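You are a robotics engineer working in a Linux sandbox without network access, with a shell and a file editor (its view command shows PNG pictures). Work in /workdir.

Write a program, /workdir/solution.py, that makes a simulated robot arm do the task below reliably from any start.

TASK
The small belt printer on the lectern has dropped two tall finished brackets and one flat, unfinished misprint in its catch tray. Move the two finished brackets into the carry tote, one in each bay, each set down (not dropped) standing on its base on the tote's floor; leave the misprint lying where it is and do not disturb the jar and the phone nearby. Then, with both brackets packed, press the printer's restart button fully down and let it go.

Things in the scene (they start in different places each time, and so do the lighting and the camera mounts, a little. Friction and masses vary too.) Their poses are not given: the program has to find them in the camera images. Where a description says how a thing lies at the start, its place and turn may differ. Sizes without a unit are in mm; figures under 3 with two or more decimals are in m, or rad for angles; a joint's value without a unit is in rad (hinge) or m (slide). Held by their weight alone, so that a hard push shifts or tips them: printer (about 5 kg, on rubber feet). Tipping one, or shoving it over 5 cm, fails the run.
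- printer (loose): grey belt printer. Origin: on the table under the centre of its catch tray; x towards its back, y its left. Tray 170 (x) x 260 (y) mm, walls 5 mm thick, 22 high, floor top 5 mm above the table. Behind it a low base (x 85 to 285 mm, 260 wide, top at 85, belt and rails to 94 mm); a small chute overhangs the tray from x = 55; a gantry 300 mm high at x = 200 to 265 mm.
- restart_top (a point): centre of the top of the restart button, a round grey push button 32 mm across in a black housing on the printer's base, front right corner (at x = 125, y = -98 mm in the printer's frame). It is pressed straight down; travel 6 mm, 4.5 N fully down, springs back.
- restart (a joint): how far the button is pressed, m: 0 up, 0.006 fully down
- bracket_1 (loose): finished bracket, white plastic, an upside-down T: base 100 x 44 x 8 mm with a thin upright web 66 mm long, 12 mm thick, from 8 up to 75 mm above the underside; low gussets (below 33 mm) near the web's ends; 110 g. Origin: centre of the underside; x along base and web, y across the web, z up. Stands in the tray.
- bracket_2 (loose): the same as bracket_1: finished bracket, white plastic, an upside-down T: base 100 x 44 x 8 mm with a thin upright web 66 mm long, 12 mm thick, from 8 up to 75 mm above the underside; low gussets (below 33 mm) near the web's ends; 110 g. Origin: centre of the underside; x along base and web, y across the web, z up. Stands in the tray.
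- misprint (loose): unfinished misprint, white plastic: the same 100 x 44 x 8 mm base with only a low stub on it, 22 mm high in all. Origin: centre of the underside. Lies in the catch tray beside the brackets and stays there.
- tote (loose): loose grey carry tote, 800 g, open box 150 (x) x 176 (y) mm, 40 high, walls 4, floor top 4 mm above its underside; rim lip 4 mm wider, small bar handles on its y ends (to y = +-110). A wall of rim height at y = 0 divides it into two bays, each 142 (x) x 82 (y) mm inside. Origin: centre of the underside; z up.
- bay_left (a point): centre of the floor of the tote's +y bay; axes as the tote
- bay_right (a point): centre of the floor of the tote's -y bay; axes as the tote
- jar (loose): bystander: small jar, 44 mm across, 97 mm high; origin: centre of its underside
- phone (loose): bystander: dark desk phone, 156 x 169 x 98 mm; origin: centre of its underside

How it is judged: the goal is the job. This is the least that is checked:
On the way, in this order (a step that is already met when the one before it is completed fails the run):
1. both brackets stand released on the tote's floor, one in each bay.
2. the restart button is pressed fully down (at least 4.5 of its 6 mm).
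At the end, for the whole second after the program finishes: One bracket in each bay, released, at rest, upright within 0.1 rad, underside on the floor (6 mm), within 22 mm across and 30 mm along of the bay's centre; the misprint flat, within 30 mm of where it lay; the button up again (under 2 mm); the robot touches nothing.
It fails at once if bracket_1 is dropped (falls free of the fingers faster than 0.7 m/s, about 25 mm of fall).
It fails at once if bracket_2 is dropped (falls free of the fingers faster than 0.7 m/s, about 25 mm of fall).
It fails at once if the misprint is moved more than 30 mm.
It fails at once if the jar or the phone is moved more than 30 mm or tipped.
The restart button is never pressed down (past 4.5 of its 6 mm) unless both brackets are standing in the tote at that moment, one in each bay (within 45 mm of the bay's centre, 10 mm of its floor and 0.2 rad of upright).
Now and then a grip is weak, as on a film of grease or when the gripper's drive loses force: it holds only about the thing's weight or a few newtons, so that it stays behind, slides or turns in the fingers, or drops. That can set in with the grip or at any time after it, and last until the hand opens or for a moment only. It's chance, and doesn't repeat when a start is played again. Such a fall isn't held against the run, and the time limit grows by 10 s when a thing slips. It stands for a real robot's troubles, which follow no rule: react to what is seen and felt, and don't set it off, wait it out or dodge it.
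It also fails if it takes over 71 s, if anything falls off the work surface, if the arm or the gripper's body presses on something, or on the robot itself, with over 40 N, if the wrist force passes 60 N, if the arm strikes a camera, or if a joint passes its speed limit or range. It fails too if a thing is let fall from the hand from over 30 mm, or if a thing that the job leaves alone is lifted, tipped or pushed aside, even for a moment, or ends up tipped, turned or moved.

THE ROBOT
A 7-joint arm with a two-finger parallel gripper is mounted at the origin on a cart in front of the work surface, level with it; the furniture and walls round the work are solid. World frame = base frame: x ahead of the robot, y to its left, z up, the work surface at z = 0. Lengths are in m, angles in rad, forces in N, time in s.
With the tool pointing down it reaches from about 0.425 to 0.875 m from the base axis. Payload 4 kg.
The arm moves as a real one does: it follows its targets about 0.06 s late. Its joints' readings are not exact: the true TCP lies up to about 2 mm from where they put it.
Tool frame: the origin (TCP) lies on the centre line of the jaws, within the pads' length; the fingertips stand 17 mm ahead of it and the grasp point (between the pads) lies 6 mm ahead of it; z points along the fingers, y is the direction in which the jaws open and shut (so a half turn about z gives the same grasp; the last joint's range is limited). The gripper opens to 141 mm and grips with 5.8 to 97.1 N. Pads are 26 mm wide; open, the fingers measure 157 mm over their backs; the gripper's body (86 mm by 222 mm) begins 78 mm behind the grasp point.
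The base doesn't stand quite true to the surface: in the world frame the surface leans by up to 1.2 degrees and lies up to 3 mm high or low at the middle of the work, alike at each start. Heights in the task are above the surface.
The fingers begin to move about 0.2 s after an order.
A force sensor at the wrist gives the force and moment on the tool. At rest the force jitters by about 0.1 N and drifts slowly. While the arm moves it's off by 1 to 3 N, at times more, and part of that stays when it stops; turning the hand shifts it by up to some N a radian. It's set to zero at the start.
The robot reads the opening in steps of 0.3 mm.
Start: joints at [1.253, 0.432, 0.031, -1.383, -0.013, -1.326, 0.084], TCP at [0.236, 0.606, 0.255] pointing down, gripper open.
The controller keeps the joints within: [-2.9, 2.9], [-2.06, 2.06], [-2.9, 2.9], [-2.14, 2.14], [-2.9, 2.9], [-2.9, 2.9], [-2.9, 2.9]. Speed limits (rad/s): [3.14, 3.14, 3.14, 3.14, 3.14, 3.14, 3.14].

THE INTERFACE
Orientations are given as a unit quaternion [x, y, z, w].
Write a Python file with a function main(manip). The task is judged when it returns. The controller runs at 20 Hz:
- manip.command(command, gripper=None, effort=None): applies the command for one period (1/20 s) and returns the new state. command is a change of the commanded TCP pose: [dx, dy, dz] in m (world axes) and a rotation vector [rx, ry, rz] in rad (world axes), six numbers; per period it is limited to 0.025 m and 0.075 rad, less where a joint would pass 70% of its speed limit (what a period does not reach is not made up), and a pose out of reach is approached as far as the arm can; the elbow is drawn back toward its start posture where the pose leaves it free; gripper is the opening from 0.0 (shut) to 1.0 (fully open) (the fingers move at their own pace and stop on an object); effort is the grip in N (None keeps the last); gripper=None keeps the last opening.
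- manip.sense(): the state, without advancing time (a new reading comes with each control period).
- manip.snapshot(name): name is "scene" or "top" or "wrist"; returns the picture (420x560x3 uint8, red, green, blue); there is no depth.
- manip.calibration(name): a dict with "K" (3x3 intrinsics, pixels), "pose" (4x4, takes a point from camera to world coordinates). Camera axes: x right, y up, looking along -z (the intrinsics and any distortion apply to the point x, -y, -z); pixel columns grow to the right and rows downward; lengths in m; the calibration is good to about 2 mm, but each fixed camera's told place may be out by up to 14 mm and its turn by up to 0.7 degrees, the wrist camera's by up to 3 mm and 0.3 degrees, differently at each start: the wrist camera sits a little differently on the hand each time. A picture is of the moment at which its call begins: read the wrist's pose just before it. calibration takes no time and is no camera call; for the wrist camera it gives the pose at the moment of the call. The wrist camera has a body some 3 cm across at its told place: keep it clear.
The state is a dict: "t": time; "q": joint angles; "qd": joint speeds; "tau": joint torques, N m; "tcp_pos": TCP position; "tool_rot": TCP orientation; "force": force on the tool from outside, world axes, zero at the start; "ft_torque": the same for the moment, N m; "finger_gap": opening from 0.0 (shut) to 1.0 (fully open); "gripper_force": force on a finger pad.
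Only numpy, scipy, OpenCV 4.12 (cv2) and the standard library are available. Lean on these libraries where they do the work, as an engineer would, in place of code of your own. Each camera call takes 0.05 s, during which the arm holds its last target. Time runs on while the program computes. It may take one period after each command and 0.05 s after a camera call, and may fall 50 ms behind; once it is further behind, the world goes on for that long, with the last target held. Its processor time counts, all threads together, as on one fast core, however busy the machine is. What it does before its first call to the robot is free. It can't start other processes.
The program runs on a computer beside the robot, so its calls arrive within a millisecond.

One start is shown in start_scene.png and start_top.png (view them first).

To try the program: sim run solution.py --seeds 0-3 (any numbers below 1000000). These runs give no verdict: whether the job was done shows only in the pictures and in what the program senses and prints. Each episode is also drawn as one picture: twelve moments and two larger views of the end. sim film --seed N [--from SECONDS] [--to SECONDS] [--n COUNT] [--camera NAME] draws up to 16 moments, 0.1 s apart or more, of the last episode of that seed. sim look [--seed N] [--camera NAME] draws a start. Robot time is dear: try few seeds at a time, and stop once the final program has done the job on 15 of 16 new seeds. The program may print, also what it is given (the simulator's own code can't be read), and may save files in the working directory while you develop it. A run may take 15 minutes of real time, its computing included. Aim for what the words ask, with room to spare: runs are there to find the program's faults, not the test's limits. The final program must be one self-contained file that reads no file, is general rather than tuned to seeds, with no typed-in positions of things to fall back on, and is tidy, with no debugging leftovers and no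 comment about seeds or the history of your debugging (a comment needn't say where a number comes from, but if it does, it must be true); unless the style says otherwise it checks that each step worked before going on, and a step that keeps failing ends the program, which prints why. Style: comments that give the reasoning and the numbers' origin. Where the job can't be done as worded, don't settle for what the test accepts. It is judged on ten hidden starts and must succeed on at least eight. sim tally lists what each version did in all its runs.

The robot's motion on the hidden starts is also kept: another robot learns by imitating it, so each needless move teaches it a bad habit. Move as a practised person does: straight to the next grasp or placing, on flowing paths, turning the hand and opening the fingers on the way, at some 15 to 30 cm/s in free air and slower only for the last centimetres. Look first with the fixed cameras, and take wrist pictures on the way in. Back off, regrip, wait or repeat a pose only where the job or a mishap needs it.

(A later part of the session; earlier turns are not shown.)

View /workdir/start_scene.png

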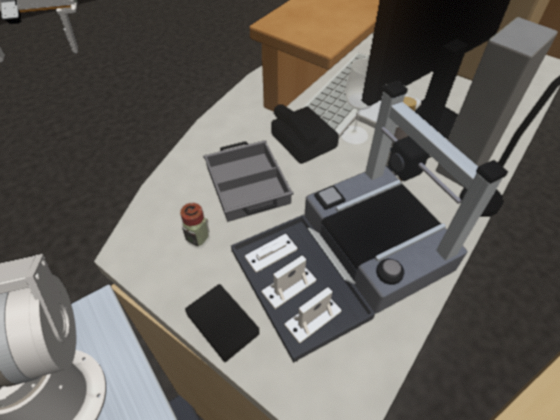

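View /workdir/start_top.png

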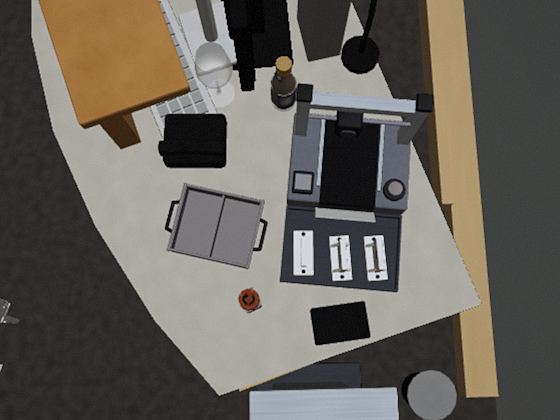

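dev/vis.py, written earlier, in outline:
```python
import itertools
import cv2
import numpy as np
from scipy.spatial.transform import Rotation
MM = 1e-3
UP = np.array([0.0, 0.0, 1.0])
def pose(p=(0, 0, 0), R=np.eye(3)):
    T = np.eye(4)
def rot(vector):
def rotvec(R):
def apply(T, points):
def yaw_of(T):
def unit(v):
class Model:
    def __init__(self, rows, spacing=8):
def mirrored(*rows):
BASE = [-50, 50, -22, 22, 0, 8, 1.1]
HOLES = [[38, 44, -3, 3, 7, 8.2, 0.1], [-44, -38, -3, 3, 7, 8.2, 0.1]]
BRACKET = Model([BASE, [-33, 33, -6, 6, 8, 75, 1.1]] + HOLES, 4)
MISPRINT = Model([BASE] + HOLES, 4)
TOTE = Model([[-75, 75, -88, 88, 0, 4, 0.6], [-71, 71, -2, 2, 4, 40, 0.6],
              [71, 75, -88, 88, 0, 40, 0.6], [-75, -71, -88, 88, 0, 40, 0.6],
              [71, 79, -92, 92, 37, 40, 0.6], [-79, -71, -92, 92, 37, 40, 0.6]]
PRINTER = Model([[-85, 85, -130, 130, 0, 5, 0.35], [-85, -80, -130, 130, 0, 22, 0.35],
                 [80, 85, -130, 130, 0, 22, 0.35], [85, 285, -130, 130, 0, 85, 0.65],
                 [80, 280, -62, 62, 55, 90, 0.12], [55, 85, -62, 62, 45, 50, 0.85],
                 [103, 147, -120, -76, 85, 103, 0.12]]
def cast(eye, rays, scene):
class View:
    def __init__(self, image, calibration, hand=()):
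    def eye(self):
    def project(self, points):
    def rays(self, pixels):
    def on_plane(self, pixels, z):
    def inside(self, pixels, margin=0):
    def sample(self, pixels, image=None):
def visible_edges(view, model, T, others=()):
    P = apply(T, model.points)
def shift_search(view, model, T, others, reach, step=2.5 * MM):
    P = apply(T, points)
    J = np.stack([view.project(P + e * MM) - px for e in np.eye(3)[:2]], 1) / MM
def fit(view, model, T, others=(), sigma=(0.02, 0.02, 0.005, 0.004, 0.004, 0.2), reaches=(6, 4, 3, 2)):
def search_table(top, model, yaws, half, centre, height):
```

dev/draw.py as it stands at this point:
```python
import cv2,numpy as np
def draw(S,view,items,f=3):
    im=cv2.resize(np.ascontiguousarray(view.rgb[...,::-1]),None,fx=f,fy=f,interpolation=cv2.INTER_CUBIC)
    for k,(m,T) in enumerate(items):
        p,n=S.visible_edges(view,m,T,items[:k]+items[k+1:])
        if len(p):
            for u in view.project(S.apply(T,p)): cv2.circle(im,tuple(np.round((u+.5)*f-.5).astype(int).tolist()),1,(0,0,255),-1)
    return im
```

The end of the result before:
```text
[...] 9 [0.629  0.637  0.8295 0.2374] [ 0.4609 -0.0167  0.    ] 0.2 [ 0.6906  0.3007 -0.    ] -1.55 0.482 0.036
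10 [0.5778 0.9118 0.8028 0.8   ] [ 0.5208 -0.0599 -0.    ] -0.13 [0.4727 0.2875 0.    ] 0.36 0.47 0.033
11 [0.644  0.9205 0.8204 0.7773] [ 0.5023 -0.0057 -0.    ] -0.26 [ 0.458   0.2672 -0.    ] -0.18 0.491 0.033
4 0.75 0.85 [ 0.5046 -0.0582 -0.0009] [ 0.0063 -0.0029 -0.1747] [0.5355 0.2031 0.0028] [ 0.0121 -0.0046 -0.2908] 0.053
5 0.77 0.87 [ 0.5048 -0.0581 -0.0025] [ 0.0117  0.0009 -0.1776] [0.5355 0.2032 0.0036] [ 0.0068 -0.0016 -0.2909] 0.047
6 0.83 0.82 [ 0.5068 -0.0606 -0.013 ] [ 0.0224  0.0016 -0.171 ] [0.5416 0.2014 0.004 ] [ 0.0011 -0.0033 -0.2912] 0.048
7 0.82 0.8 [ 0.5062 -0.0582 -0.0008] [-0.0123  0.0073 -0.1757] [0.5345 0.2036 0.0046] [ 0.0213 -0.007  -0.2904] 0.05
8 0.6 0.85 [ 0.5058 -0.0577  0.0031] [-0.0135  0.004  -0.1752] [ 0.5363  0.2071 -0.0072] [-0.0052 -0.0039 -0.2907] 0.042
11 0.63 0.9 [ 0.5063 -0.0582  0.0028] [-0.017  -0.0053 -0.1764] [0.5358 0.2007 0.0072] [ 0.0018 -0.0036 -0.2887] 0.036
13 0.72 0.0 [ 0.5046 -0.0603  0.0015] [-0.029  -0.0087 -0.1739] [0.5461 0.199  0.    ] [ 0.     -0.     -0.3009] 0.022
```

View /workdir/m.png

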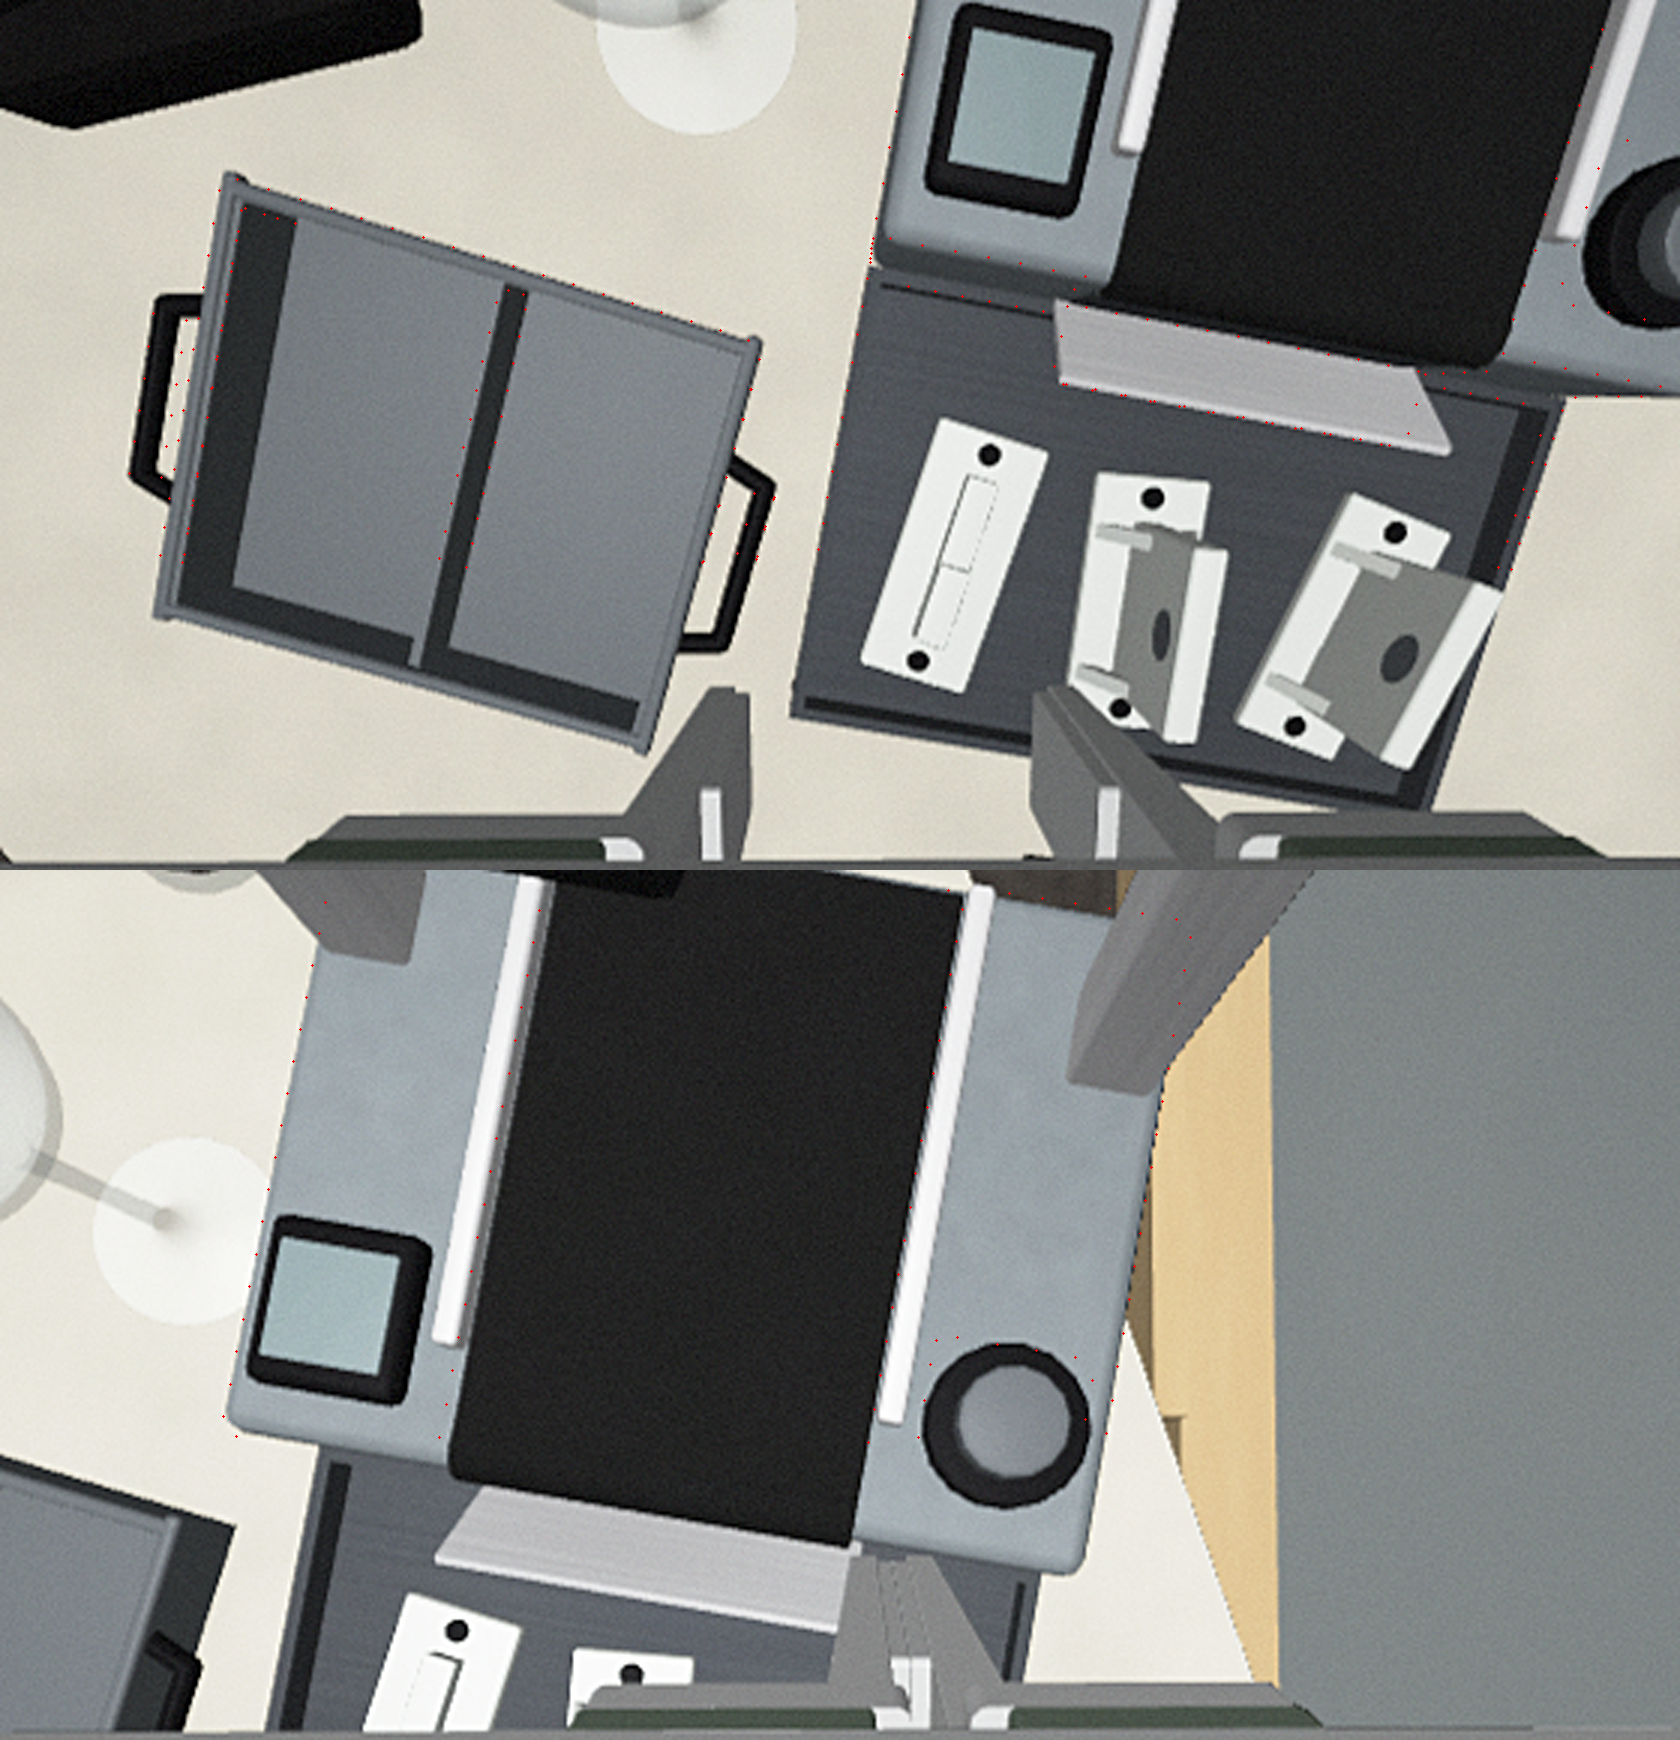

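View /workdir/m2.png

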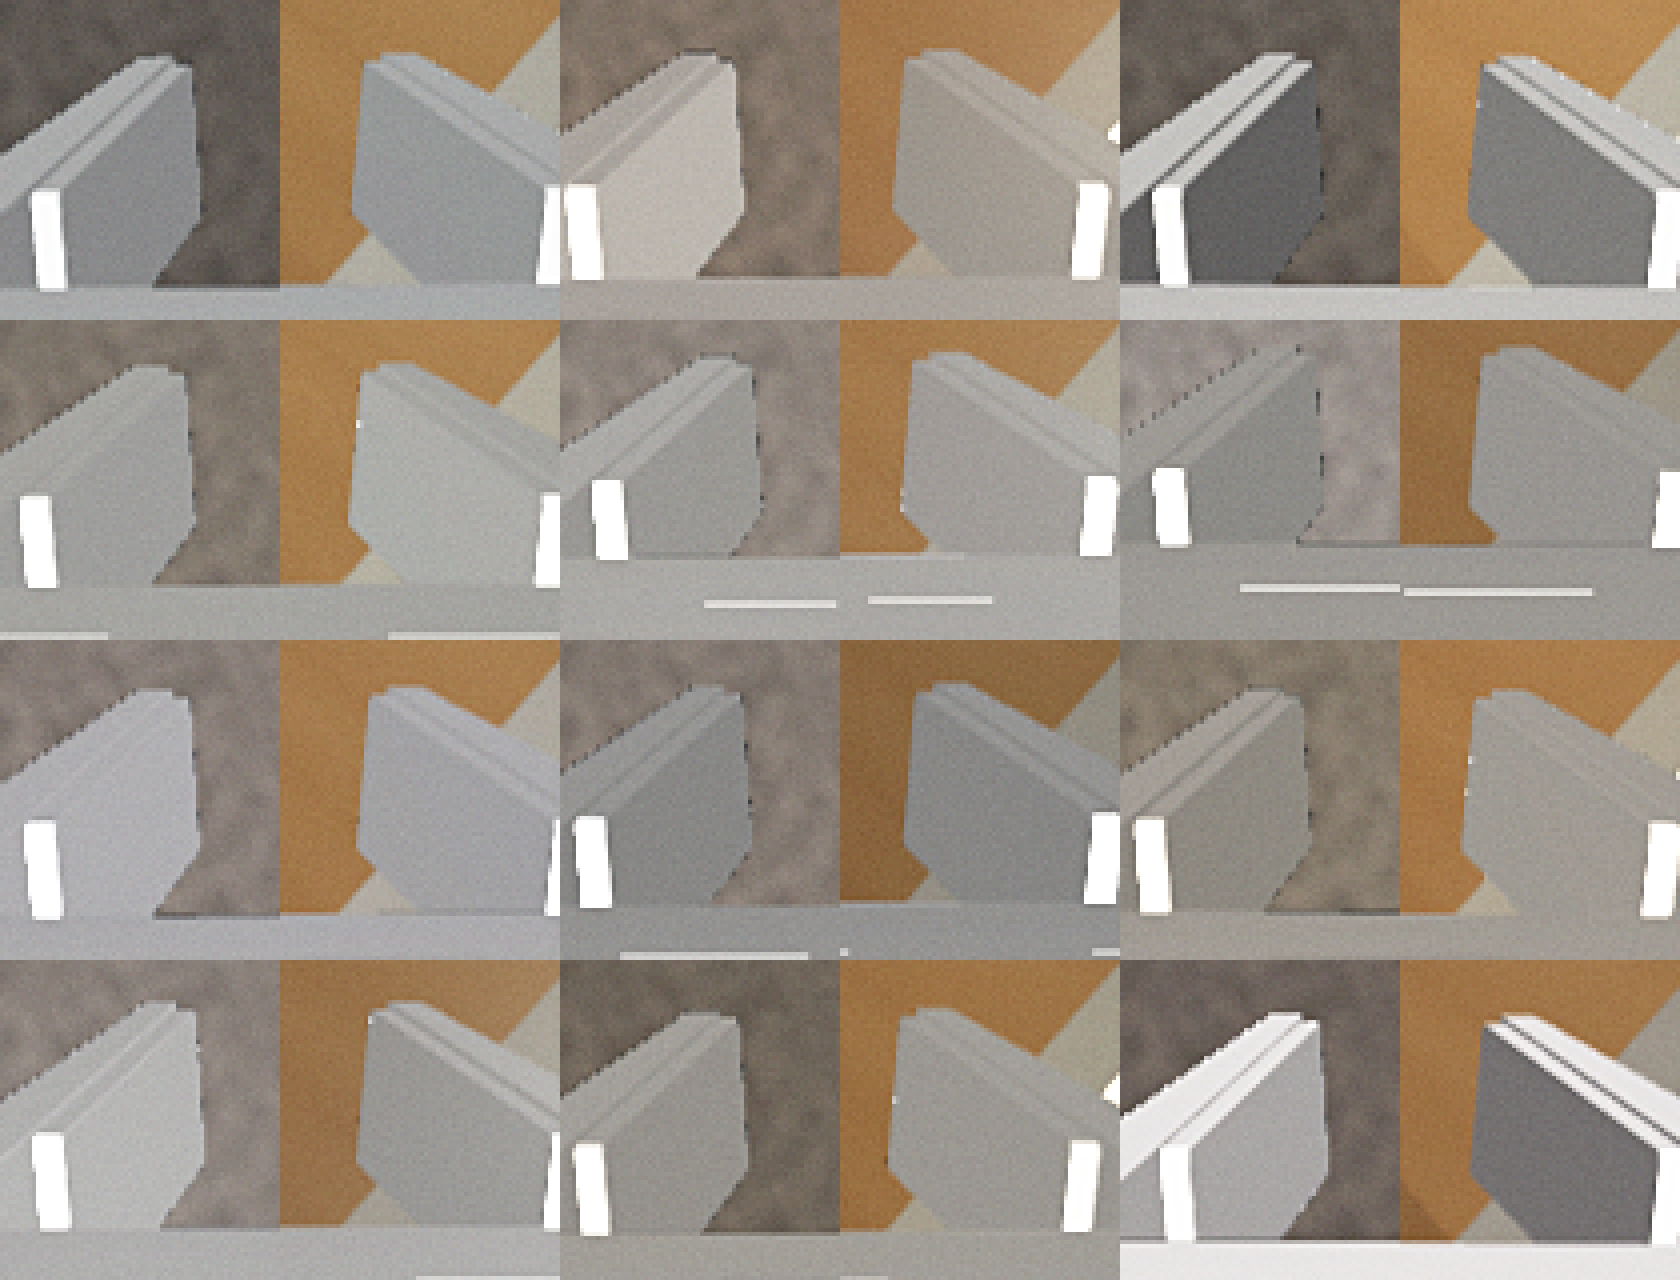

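```bash
cd /workdir; cat > dev/t2.py <<'E'
import sys,pickle,time; sys.path.insert(0,'dev')
import vis as S; from vis import *; from draw import draw
np.set_printoptions(precision=4,suppress=True,linewidth=200)
L,log=pickle.load(open('data/fly0.pkl','rb'))
V={i:View(L[i][3],L[i][2]) for i in (3,4,5,6,7,8,11,13)}
# holes
def holes(v):
    m=(v.grey<70).astype(np.uint8);n,l,st,c=cv2.connectedComponentsWithStats(m);o=[]
    for k in range(1,n):
        if 12<st[k,4]<110 and .6<st[k,2]/st[k,3]<1.6:
            ring=v.sample(c[k]+st[k,2]*.95*np.array([[[1,0],[0,1],[-1,0],[0,-1]]]))
            if np.median(ring)>190:o.append(c[k])
    return np.array(o)
def tri(obs):
    A=np.zeros((3,3));b=np.zeros(3)
    for i,u in obs:
        d=V[i].rays(np.array(u,float))[0];M=np.eye(3)-np.outer(d,d);A+=M;b+=M@V[i].eye
    p=np.linalg.solve(A,b);return p,np.array([V[i].project(p)-u for i,u in obs]).round(1).tolist()
H={i:holes(v) for i,v in V.items()}
for p in V[7].on_plane(H[7],.013):
    obs=[(i,h) for i in V if len(H[i]) for h,q in zip(H[i],V[i].on_plane(H[i],.013)) if np.linalg.norm(q-p)<.01]
    print([o[0] for o in obs],*tri(obs))
print('button',tri([(8,((1033+.5)/3-.5+130,(201+.5)/3-.5)),(13,((1013+.5)/3-.5,(1420-870+.5)/3-.5))]))
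def ortho(v,T,z,x0,x1,y0,y1,f=3):
    y,x=np.meshgrid(np.arange(y1,y0,-1/f),np.arange(x1,x0,-1/f))
    P=apply(T,np.dstack([x,y,x*0+z])*MM);u=v.project(P).astype(np.float32)
    im=cv2.remap(np.ascontiguousarray(v.rgb[...,::-1]),u,None,cv2.INTER_CUBIC)
    for a in range(-300,300,10):
        c=(0,0,255) if a%50==0 else (255,160,0)
        for b in range(-300,300,10):
            cv2.circle(im,(int((y1-a)*f),int((x1-b)*f)),1,c if b%50==0 else (255,160,0),-1)
    return im
T=pose([.5355,.2031,.003],rot(UP*-.2908));P=pose([.5058,-.058,0.002],rot(UP*-.1755))
cv2.imwrite('m.png',np.vstack([np.hstack([ortho(V[i],T,40,-100,100,-130,130) for i in r]) for r in((3,5),(6,7))]))
cv2.imwrite('m2.png',np.vstack([np.hstack([ortho(V[i],P,z,30,180,-150,150) for i in (8,13)]) for z in(50,85,100)]))
E
OMP_NUM_THREADS=1 python3 dev/t2.py
```

View /workdir/m.png

View /workdir/m2.png

```text
[3, 4, 5, 6, 7, 8, 11, 13] [0.5446 0.0089 0.0133] [[0.2, -0.8], [0.1, -0.3], [0.3, -0.3], [-0.1, 0.1], [-0.1, 0.1], [0.1, 0.6], [-0.6, 0.5], [0.6, 0.4]]
[4, 5, 6, 7, 8, 11, 13] [ 0.5286 -0.0547  0.0118] [[-0.0, -0.3], [-0.1, -0.3], [0.5, -0.2], [-0.0, 0.1], [-0.0, 0.4], [-0.8, 0.1], [0.5, 0.4]]
[6, 7, 8, 11] [ 0.5151 -0.1525  0.0066] [[0.1, 0.1], [0.1, -0.0], [0.4, 0.2], [-0.7, -0.4]]
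[3, 4, 5, 6, 7, 8, 11] [0.464  0.0342 0.0135] [[-0.1, -0.4], [-0.1, -0.2], [0.3, 0.1], [0.1, 0.2], [0.1, 0.0], [0.2, 0.2], [-0.3, -0.0]]
[4, 5, 6, 7] [ 0.4365 -0.1199  0.0089] [[-0.1, 0.0], [0.1, 0.2], [0.1, -0.1], [-0.1, -0.2]]
button (array([ 0.6114, -0.1781,  0.1091]), [[0.0, -0.1], [0.0, 0.1]])
```

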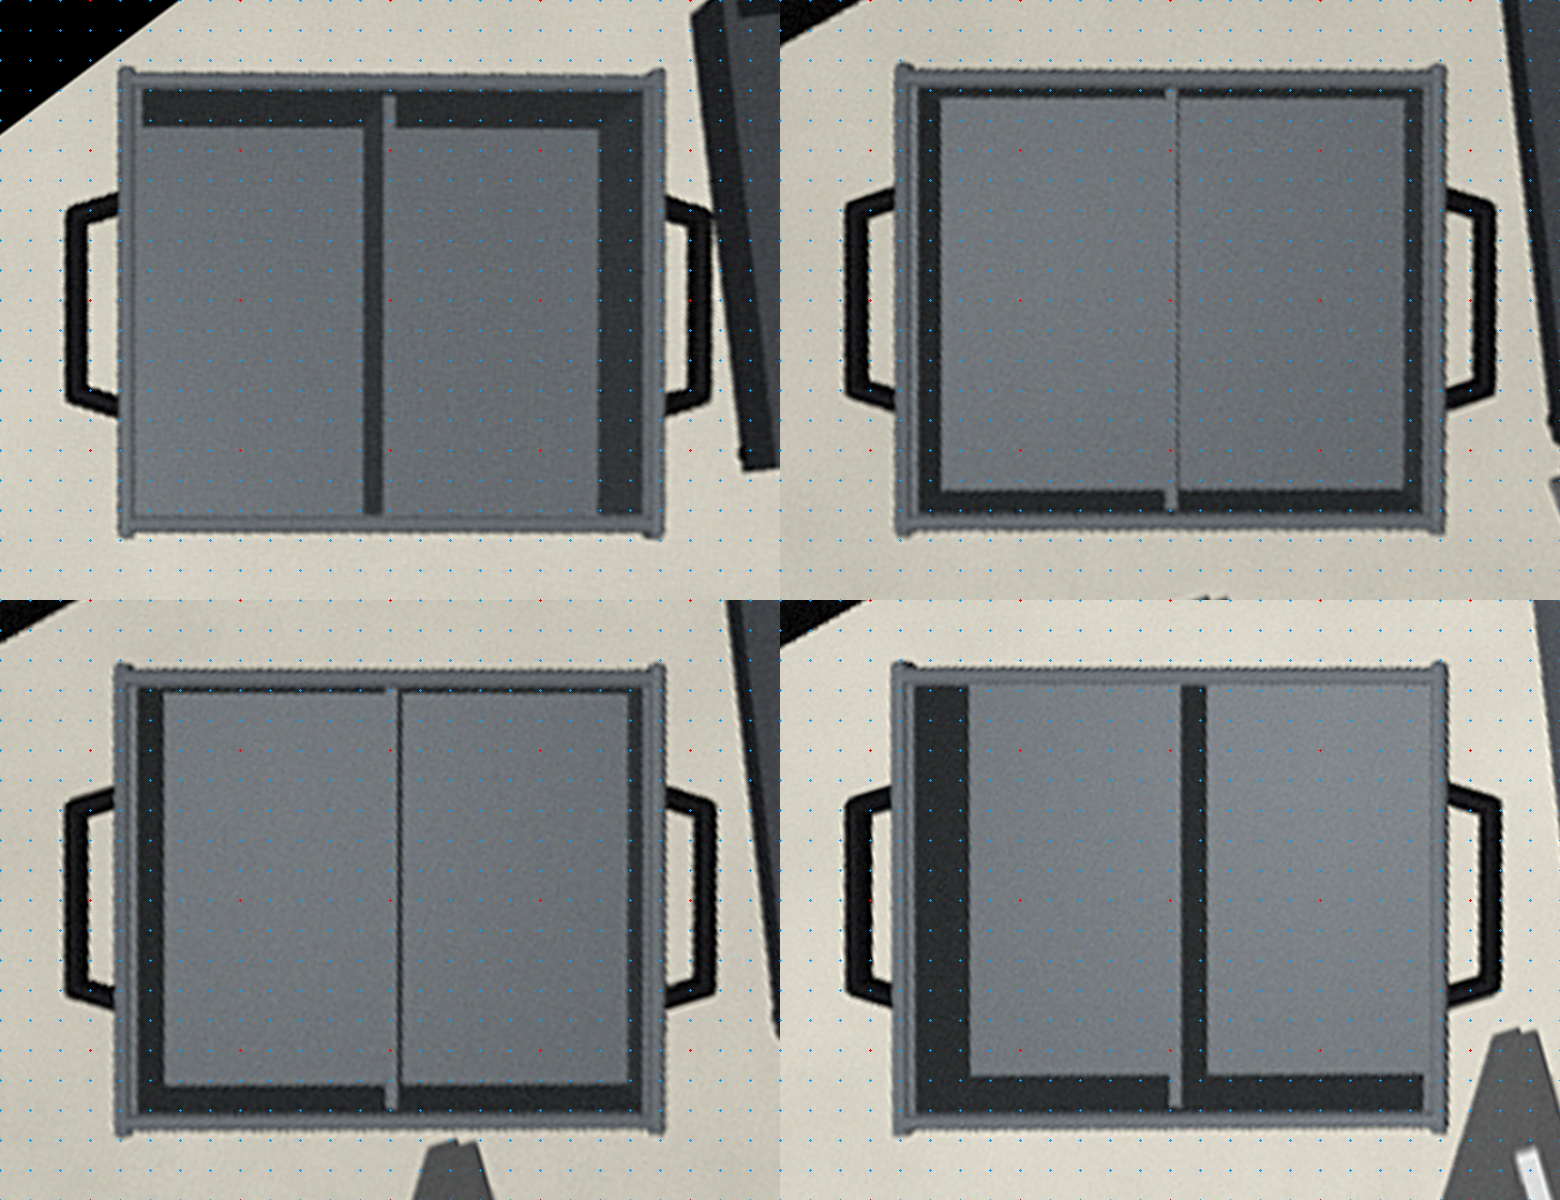

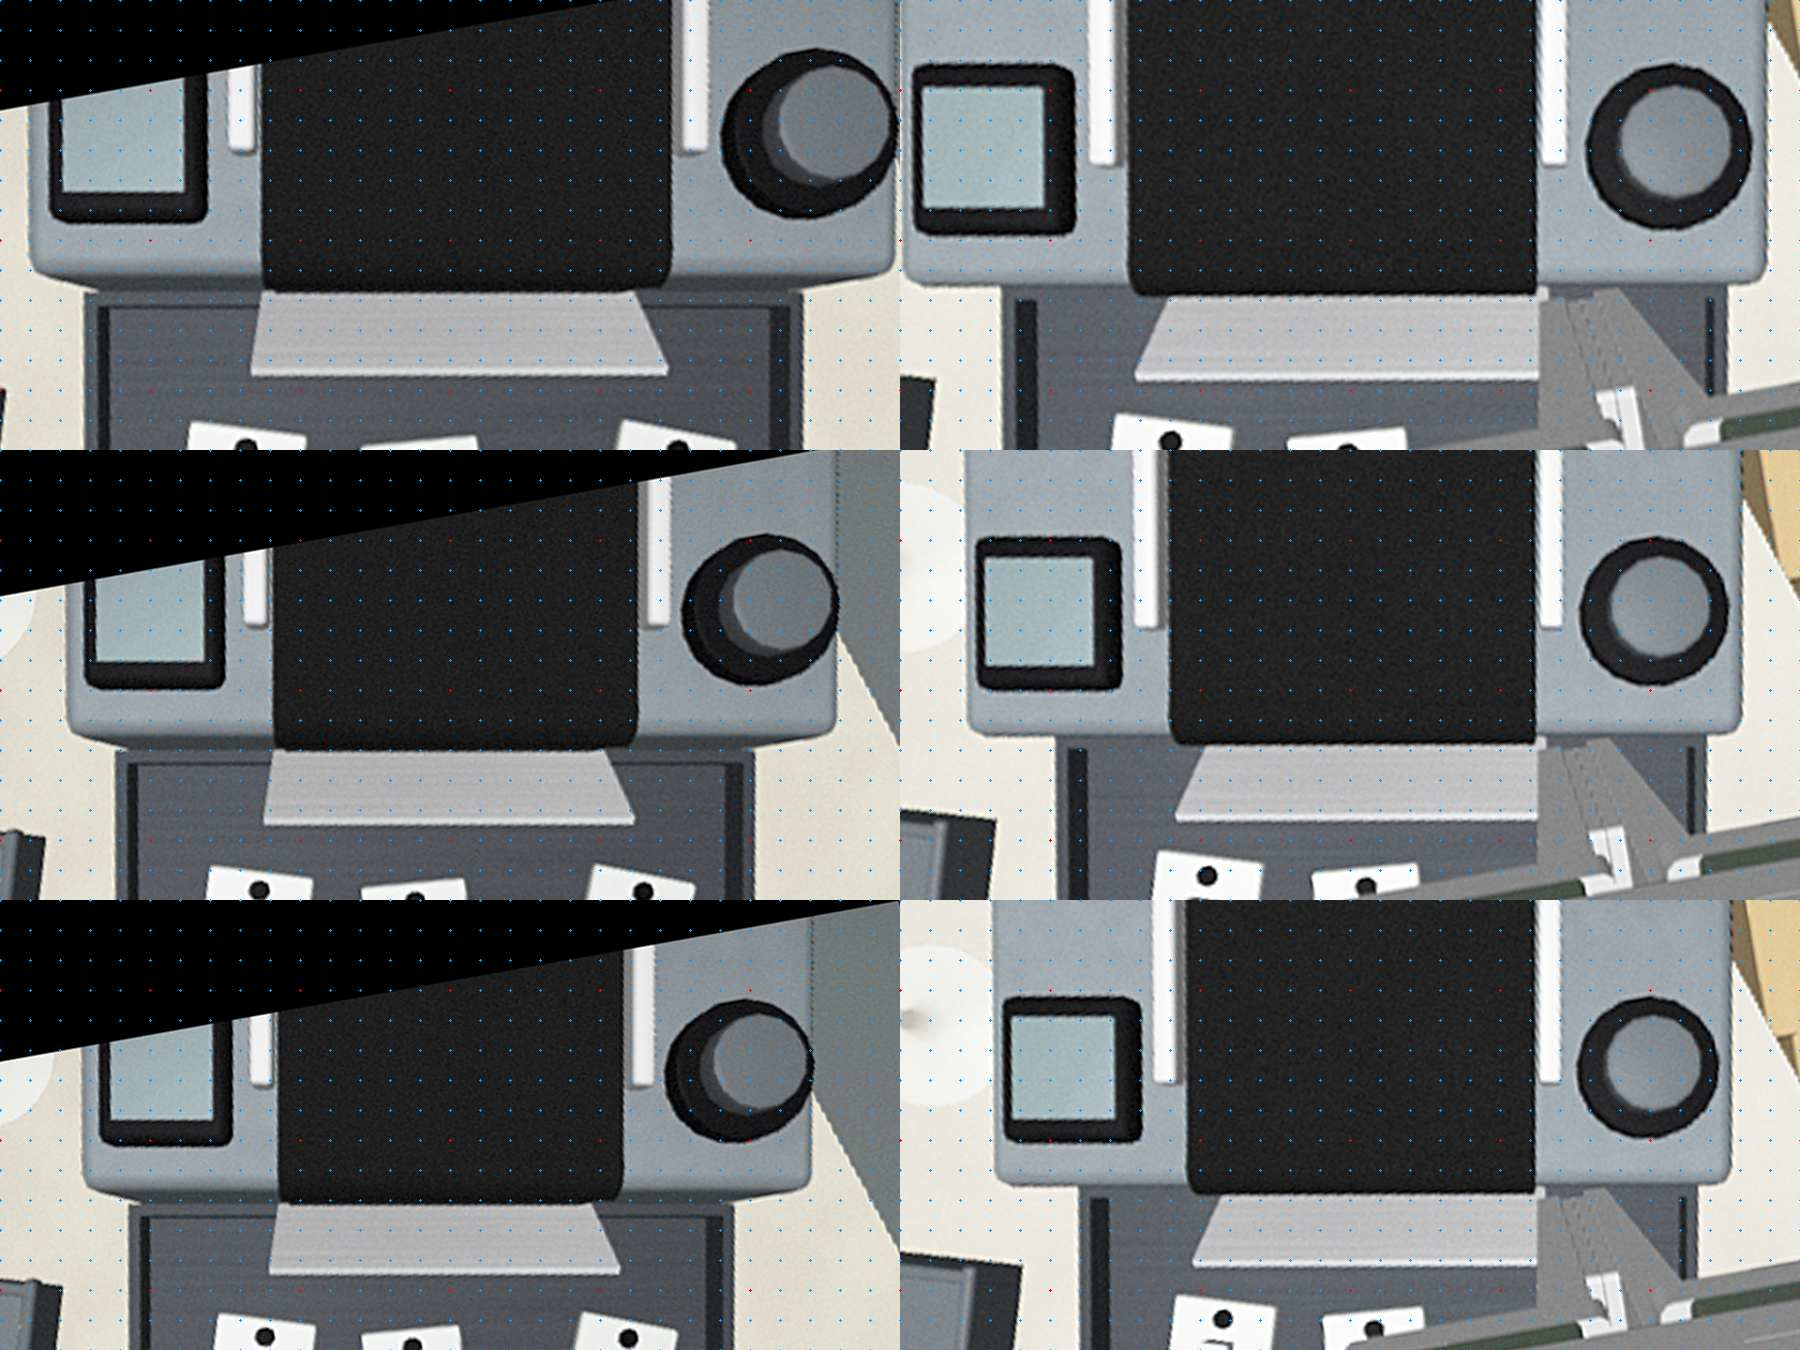

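```bash
cd /workdir; python3 - <<'E'
import sys,pickle; sys.path.insert(0,'dev')
from vis import *
np.set_printoptions(precision=2,suppress=True,linewidth=200)
out=[]
for k in range(12):
    d=pickle.load(open(f'data/cap{k}.pkl','rb')); s=d['s']
    Tt=pose(s['tcp_pos'],Rotation.from_quat(s['tool_rot']).as_matrix())
    v=View(d['wrist'],d['wrist_c']); v.T=np.linalg.inv(Tt)@v.T
    m=cv2.morphologyEx((d['wrist'].min(2)>243).astype(np.uint8),cv2.MORPH_OPEN,np.ones((7,5)))
    n,l,st,c=cv2.connectedComponentsWithStats(m);u=[]
    for x in(140,465):
        j=1+np.argmin(np.linalg.norm(c[1:]-[x,273],axis=1)); top=st[j,1]
        u.append([np.nonzero(l[top:top+8]==j)[1].mean(),top-.5]); sz=st[j,2:]
    r=v.rays(np.array(u));p=v.eye+r*(.013-v.eye[0])/r[:,:1]
    print(k,np.ravel(u),sz,p.ravel()*1e3);out.append(u)
u=np.mean(out,0);r=v.rays(u);print(u,(v.eye+r*(.013-v.eye[0])/r[:,:1])*1e3, np.std(out,0))
for z in(-.022,-.025,-.028,-.03): print(z,v.on_plane(u,z).ravel()*1e3)
E
```

```text
0 [140.88 262.5  464.29 261.5 ] [  8  24 156] [ 13.   -68.12 -43.79  13.    68.16 -42.84]
1 [134.83 261.5  457.43 260.5 ] [  8  23 153] [ 13.   -71.14 -42.65  13.    65.85 -41.69]
2 [141.5  261.5  462.17 262.5 ] [  8  24 156] [ 13.   -68.31 -42.66  13.    66.67 -43.99]
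3 [138.2  259.5  463.74 258.5 ] [  9  22 160] [ 13.   -70.65 -40.32  13.    69.77 -39.33]
4 [141.26 254.5  459.81 253.5 ] [  8  20 143] [ 13.   -71.77 -34.15  13.    71.27 -33.08]
5 [141.95 251.5  463.   252.5 ] [  8  19 139] [ 13.   -73.01 -30.2   13.    73.39 -31.77]
6 [139.5  260.5  466.74 259.5 ] [  9  24 175] [ 13.   -69.62 -41.5   13.    70.43 -40.52]
7 [137.07 259.5  461.   258.5 ] [  8  22 158] [ 13.   -71.14 -40.31  13.    68.59 -39.32]
8 [137.   259.5  460.74 260.5 ] [  9  23 164] [ 13.   -71.16 -40.33  13.    67.25 -41.69]
9 [141.5 258.5 466.  258.5] [  8  23 162] [ 13.   -69.69 -39.13  13.    70.74 -39.34]
10 [136.83 261.5  455.29 260.5 ] [  8  22 145] [ 13.   -70.29 -42.65  13.    64.94 -41.69]
11 [143.  261.5 462.5 261.5] [  8  24 152] [ 13.   -67.68 -42.66  13.    67.41 -42.84]
[[139.46 259.33]
 [461.89 259.  ]] [[ 13.   -70.19 -40.12]
 [ 13.    68.66 -39.92]] [[2.48 3.1 ]
 [3.18 2.96]]
-0.022 [  6.05 -78.05 -22.     6.13  78.72 -22.  ]
-0.025 [  7.2  -76.75 -25.     7.28  77.03 -25.  ]
-0.028 [  8.35 -75.45 -28.     8.43  75.35 -28.  ]
-0.03 [  9.12 -74.58 -30.     9.2   74.23 -30.  ]
```

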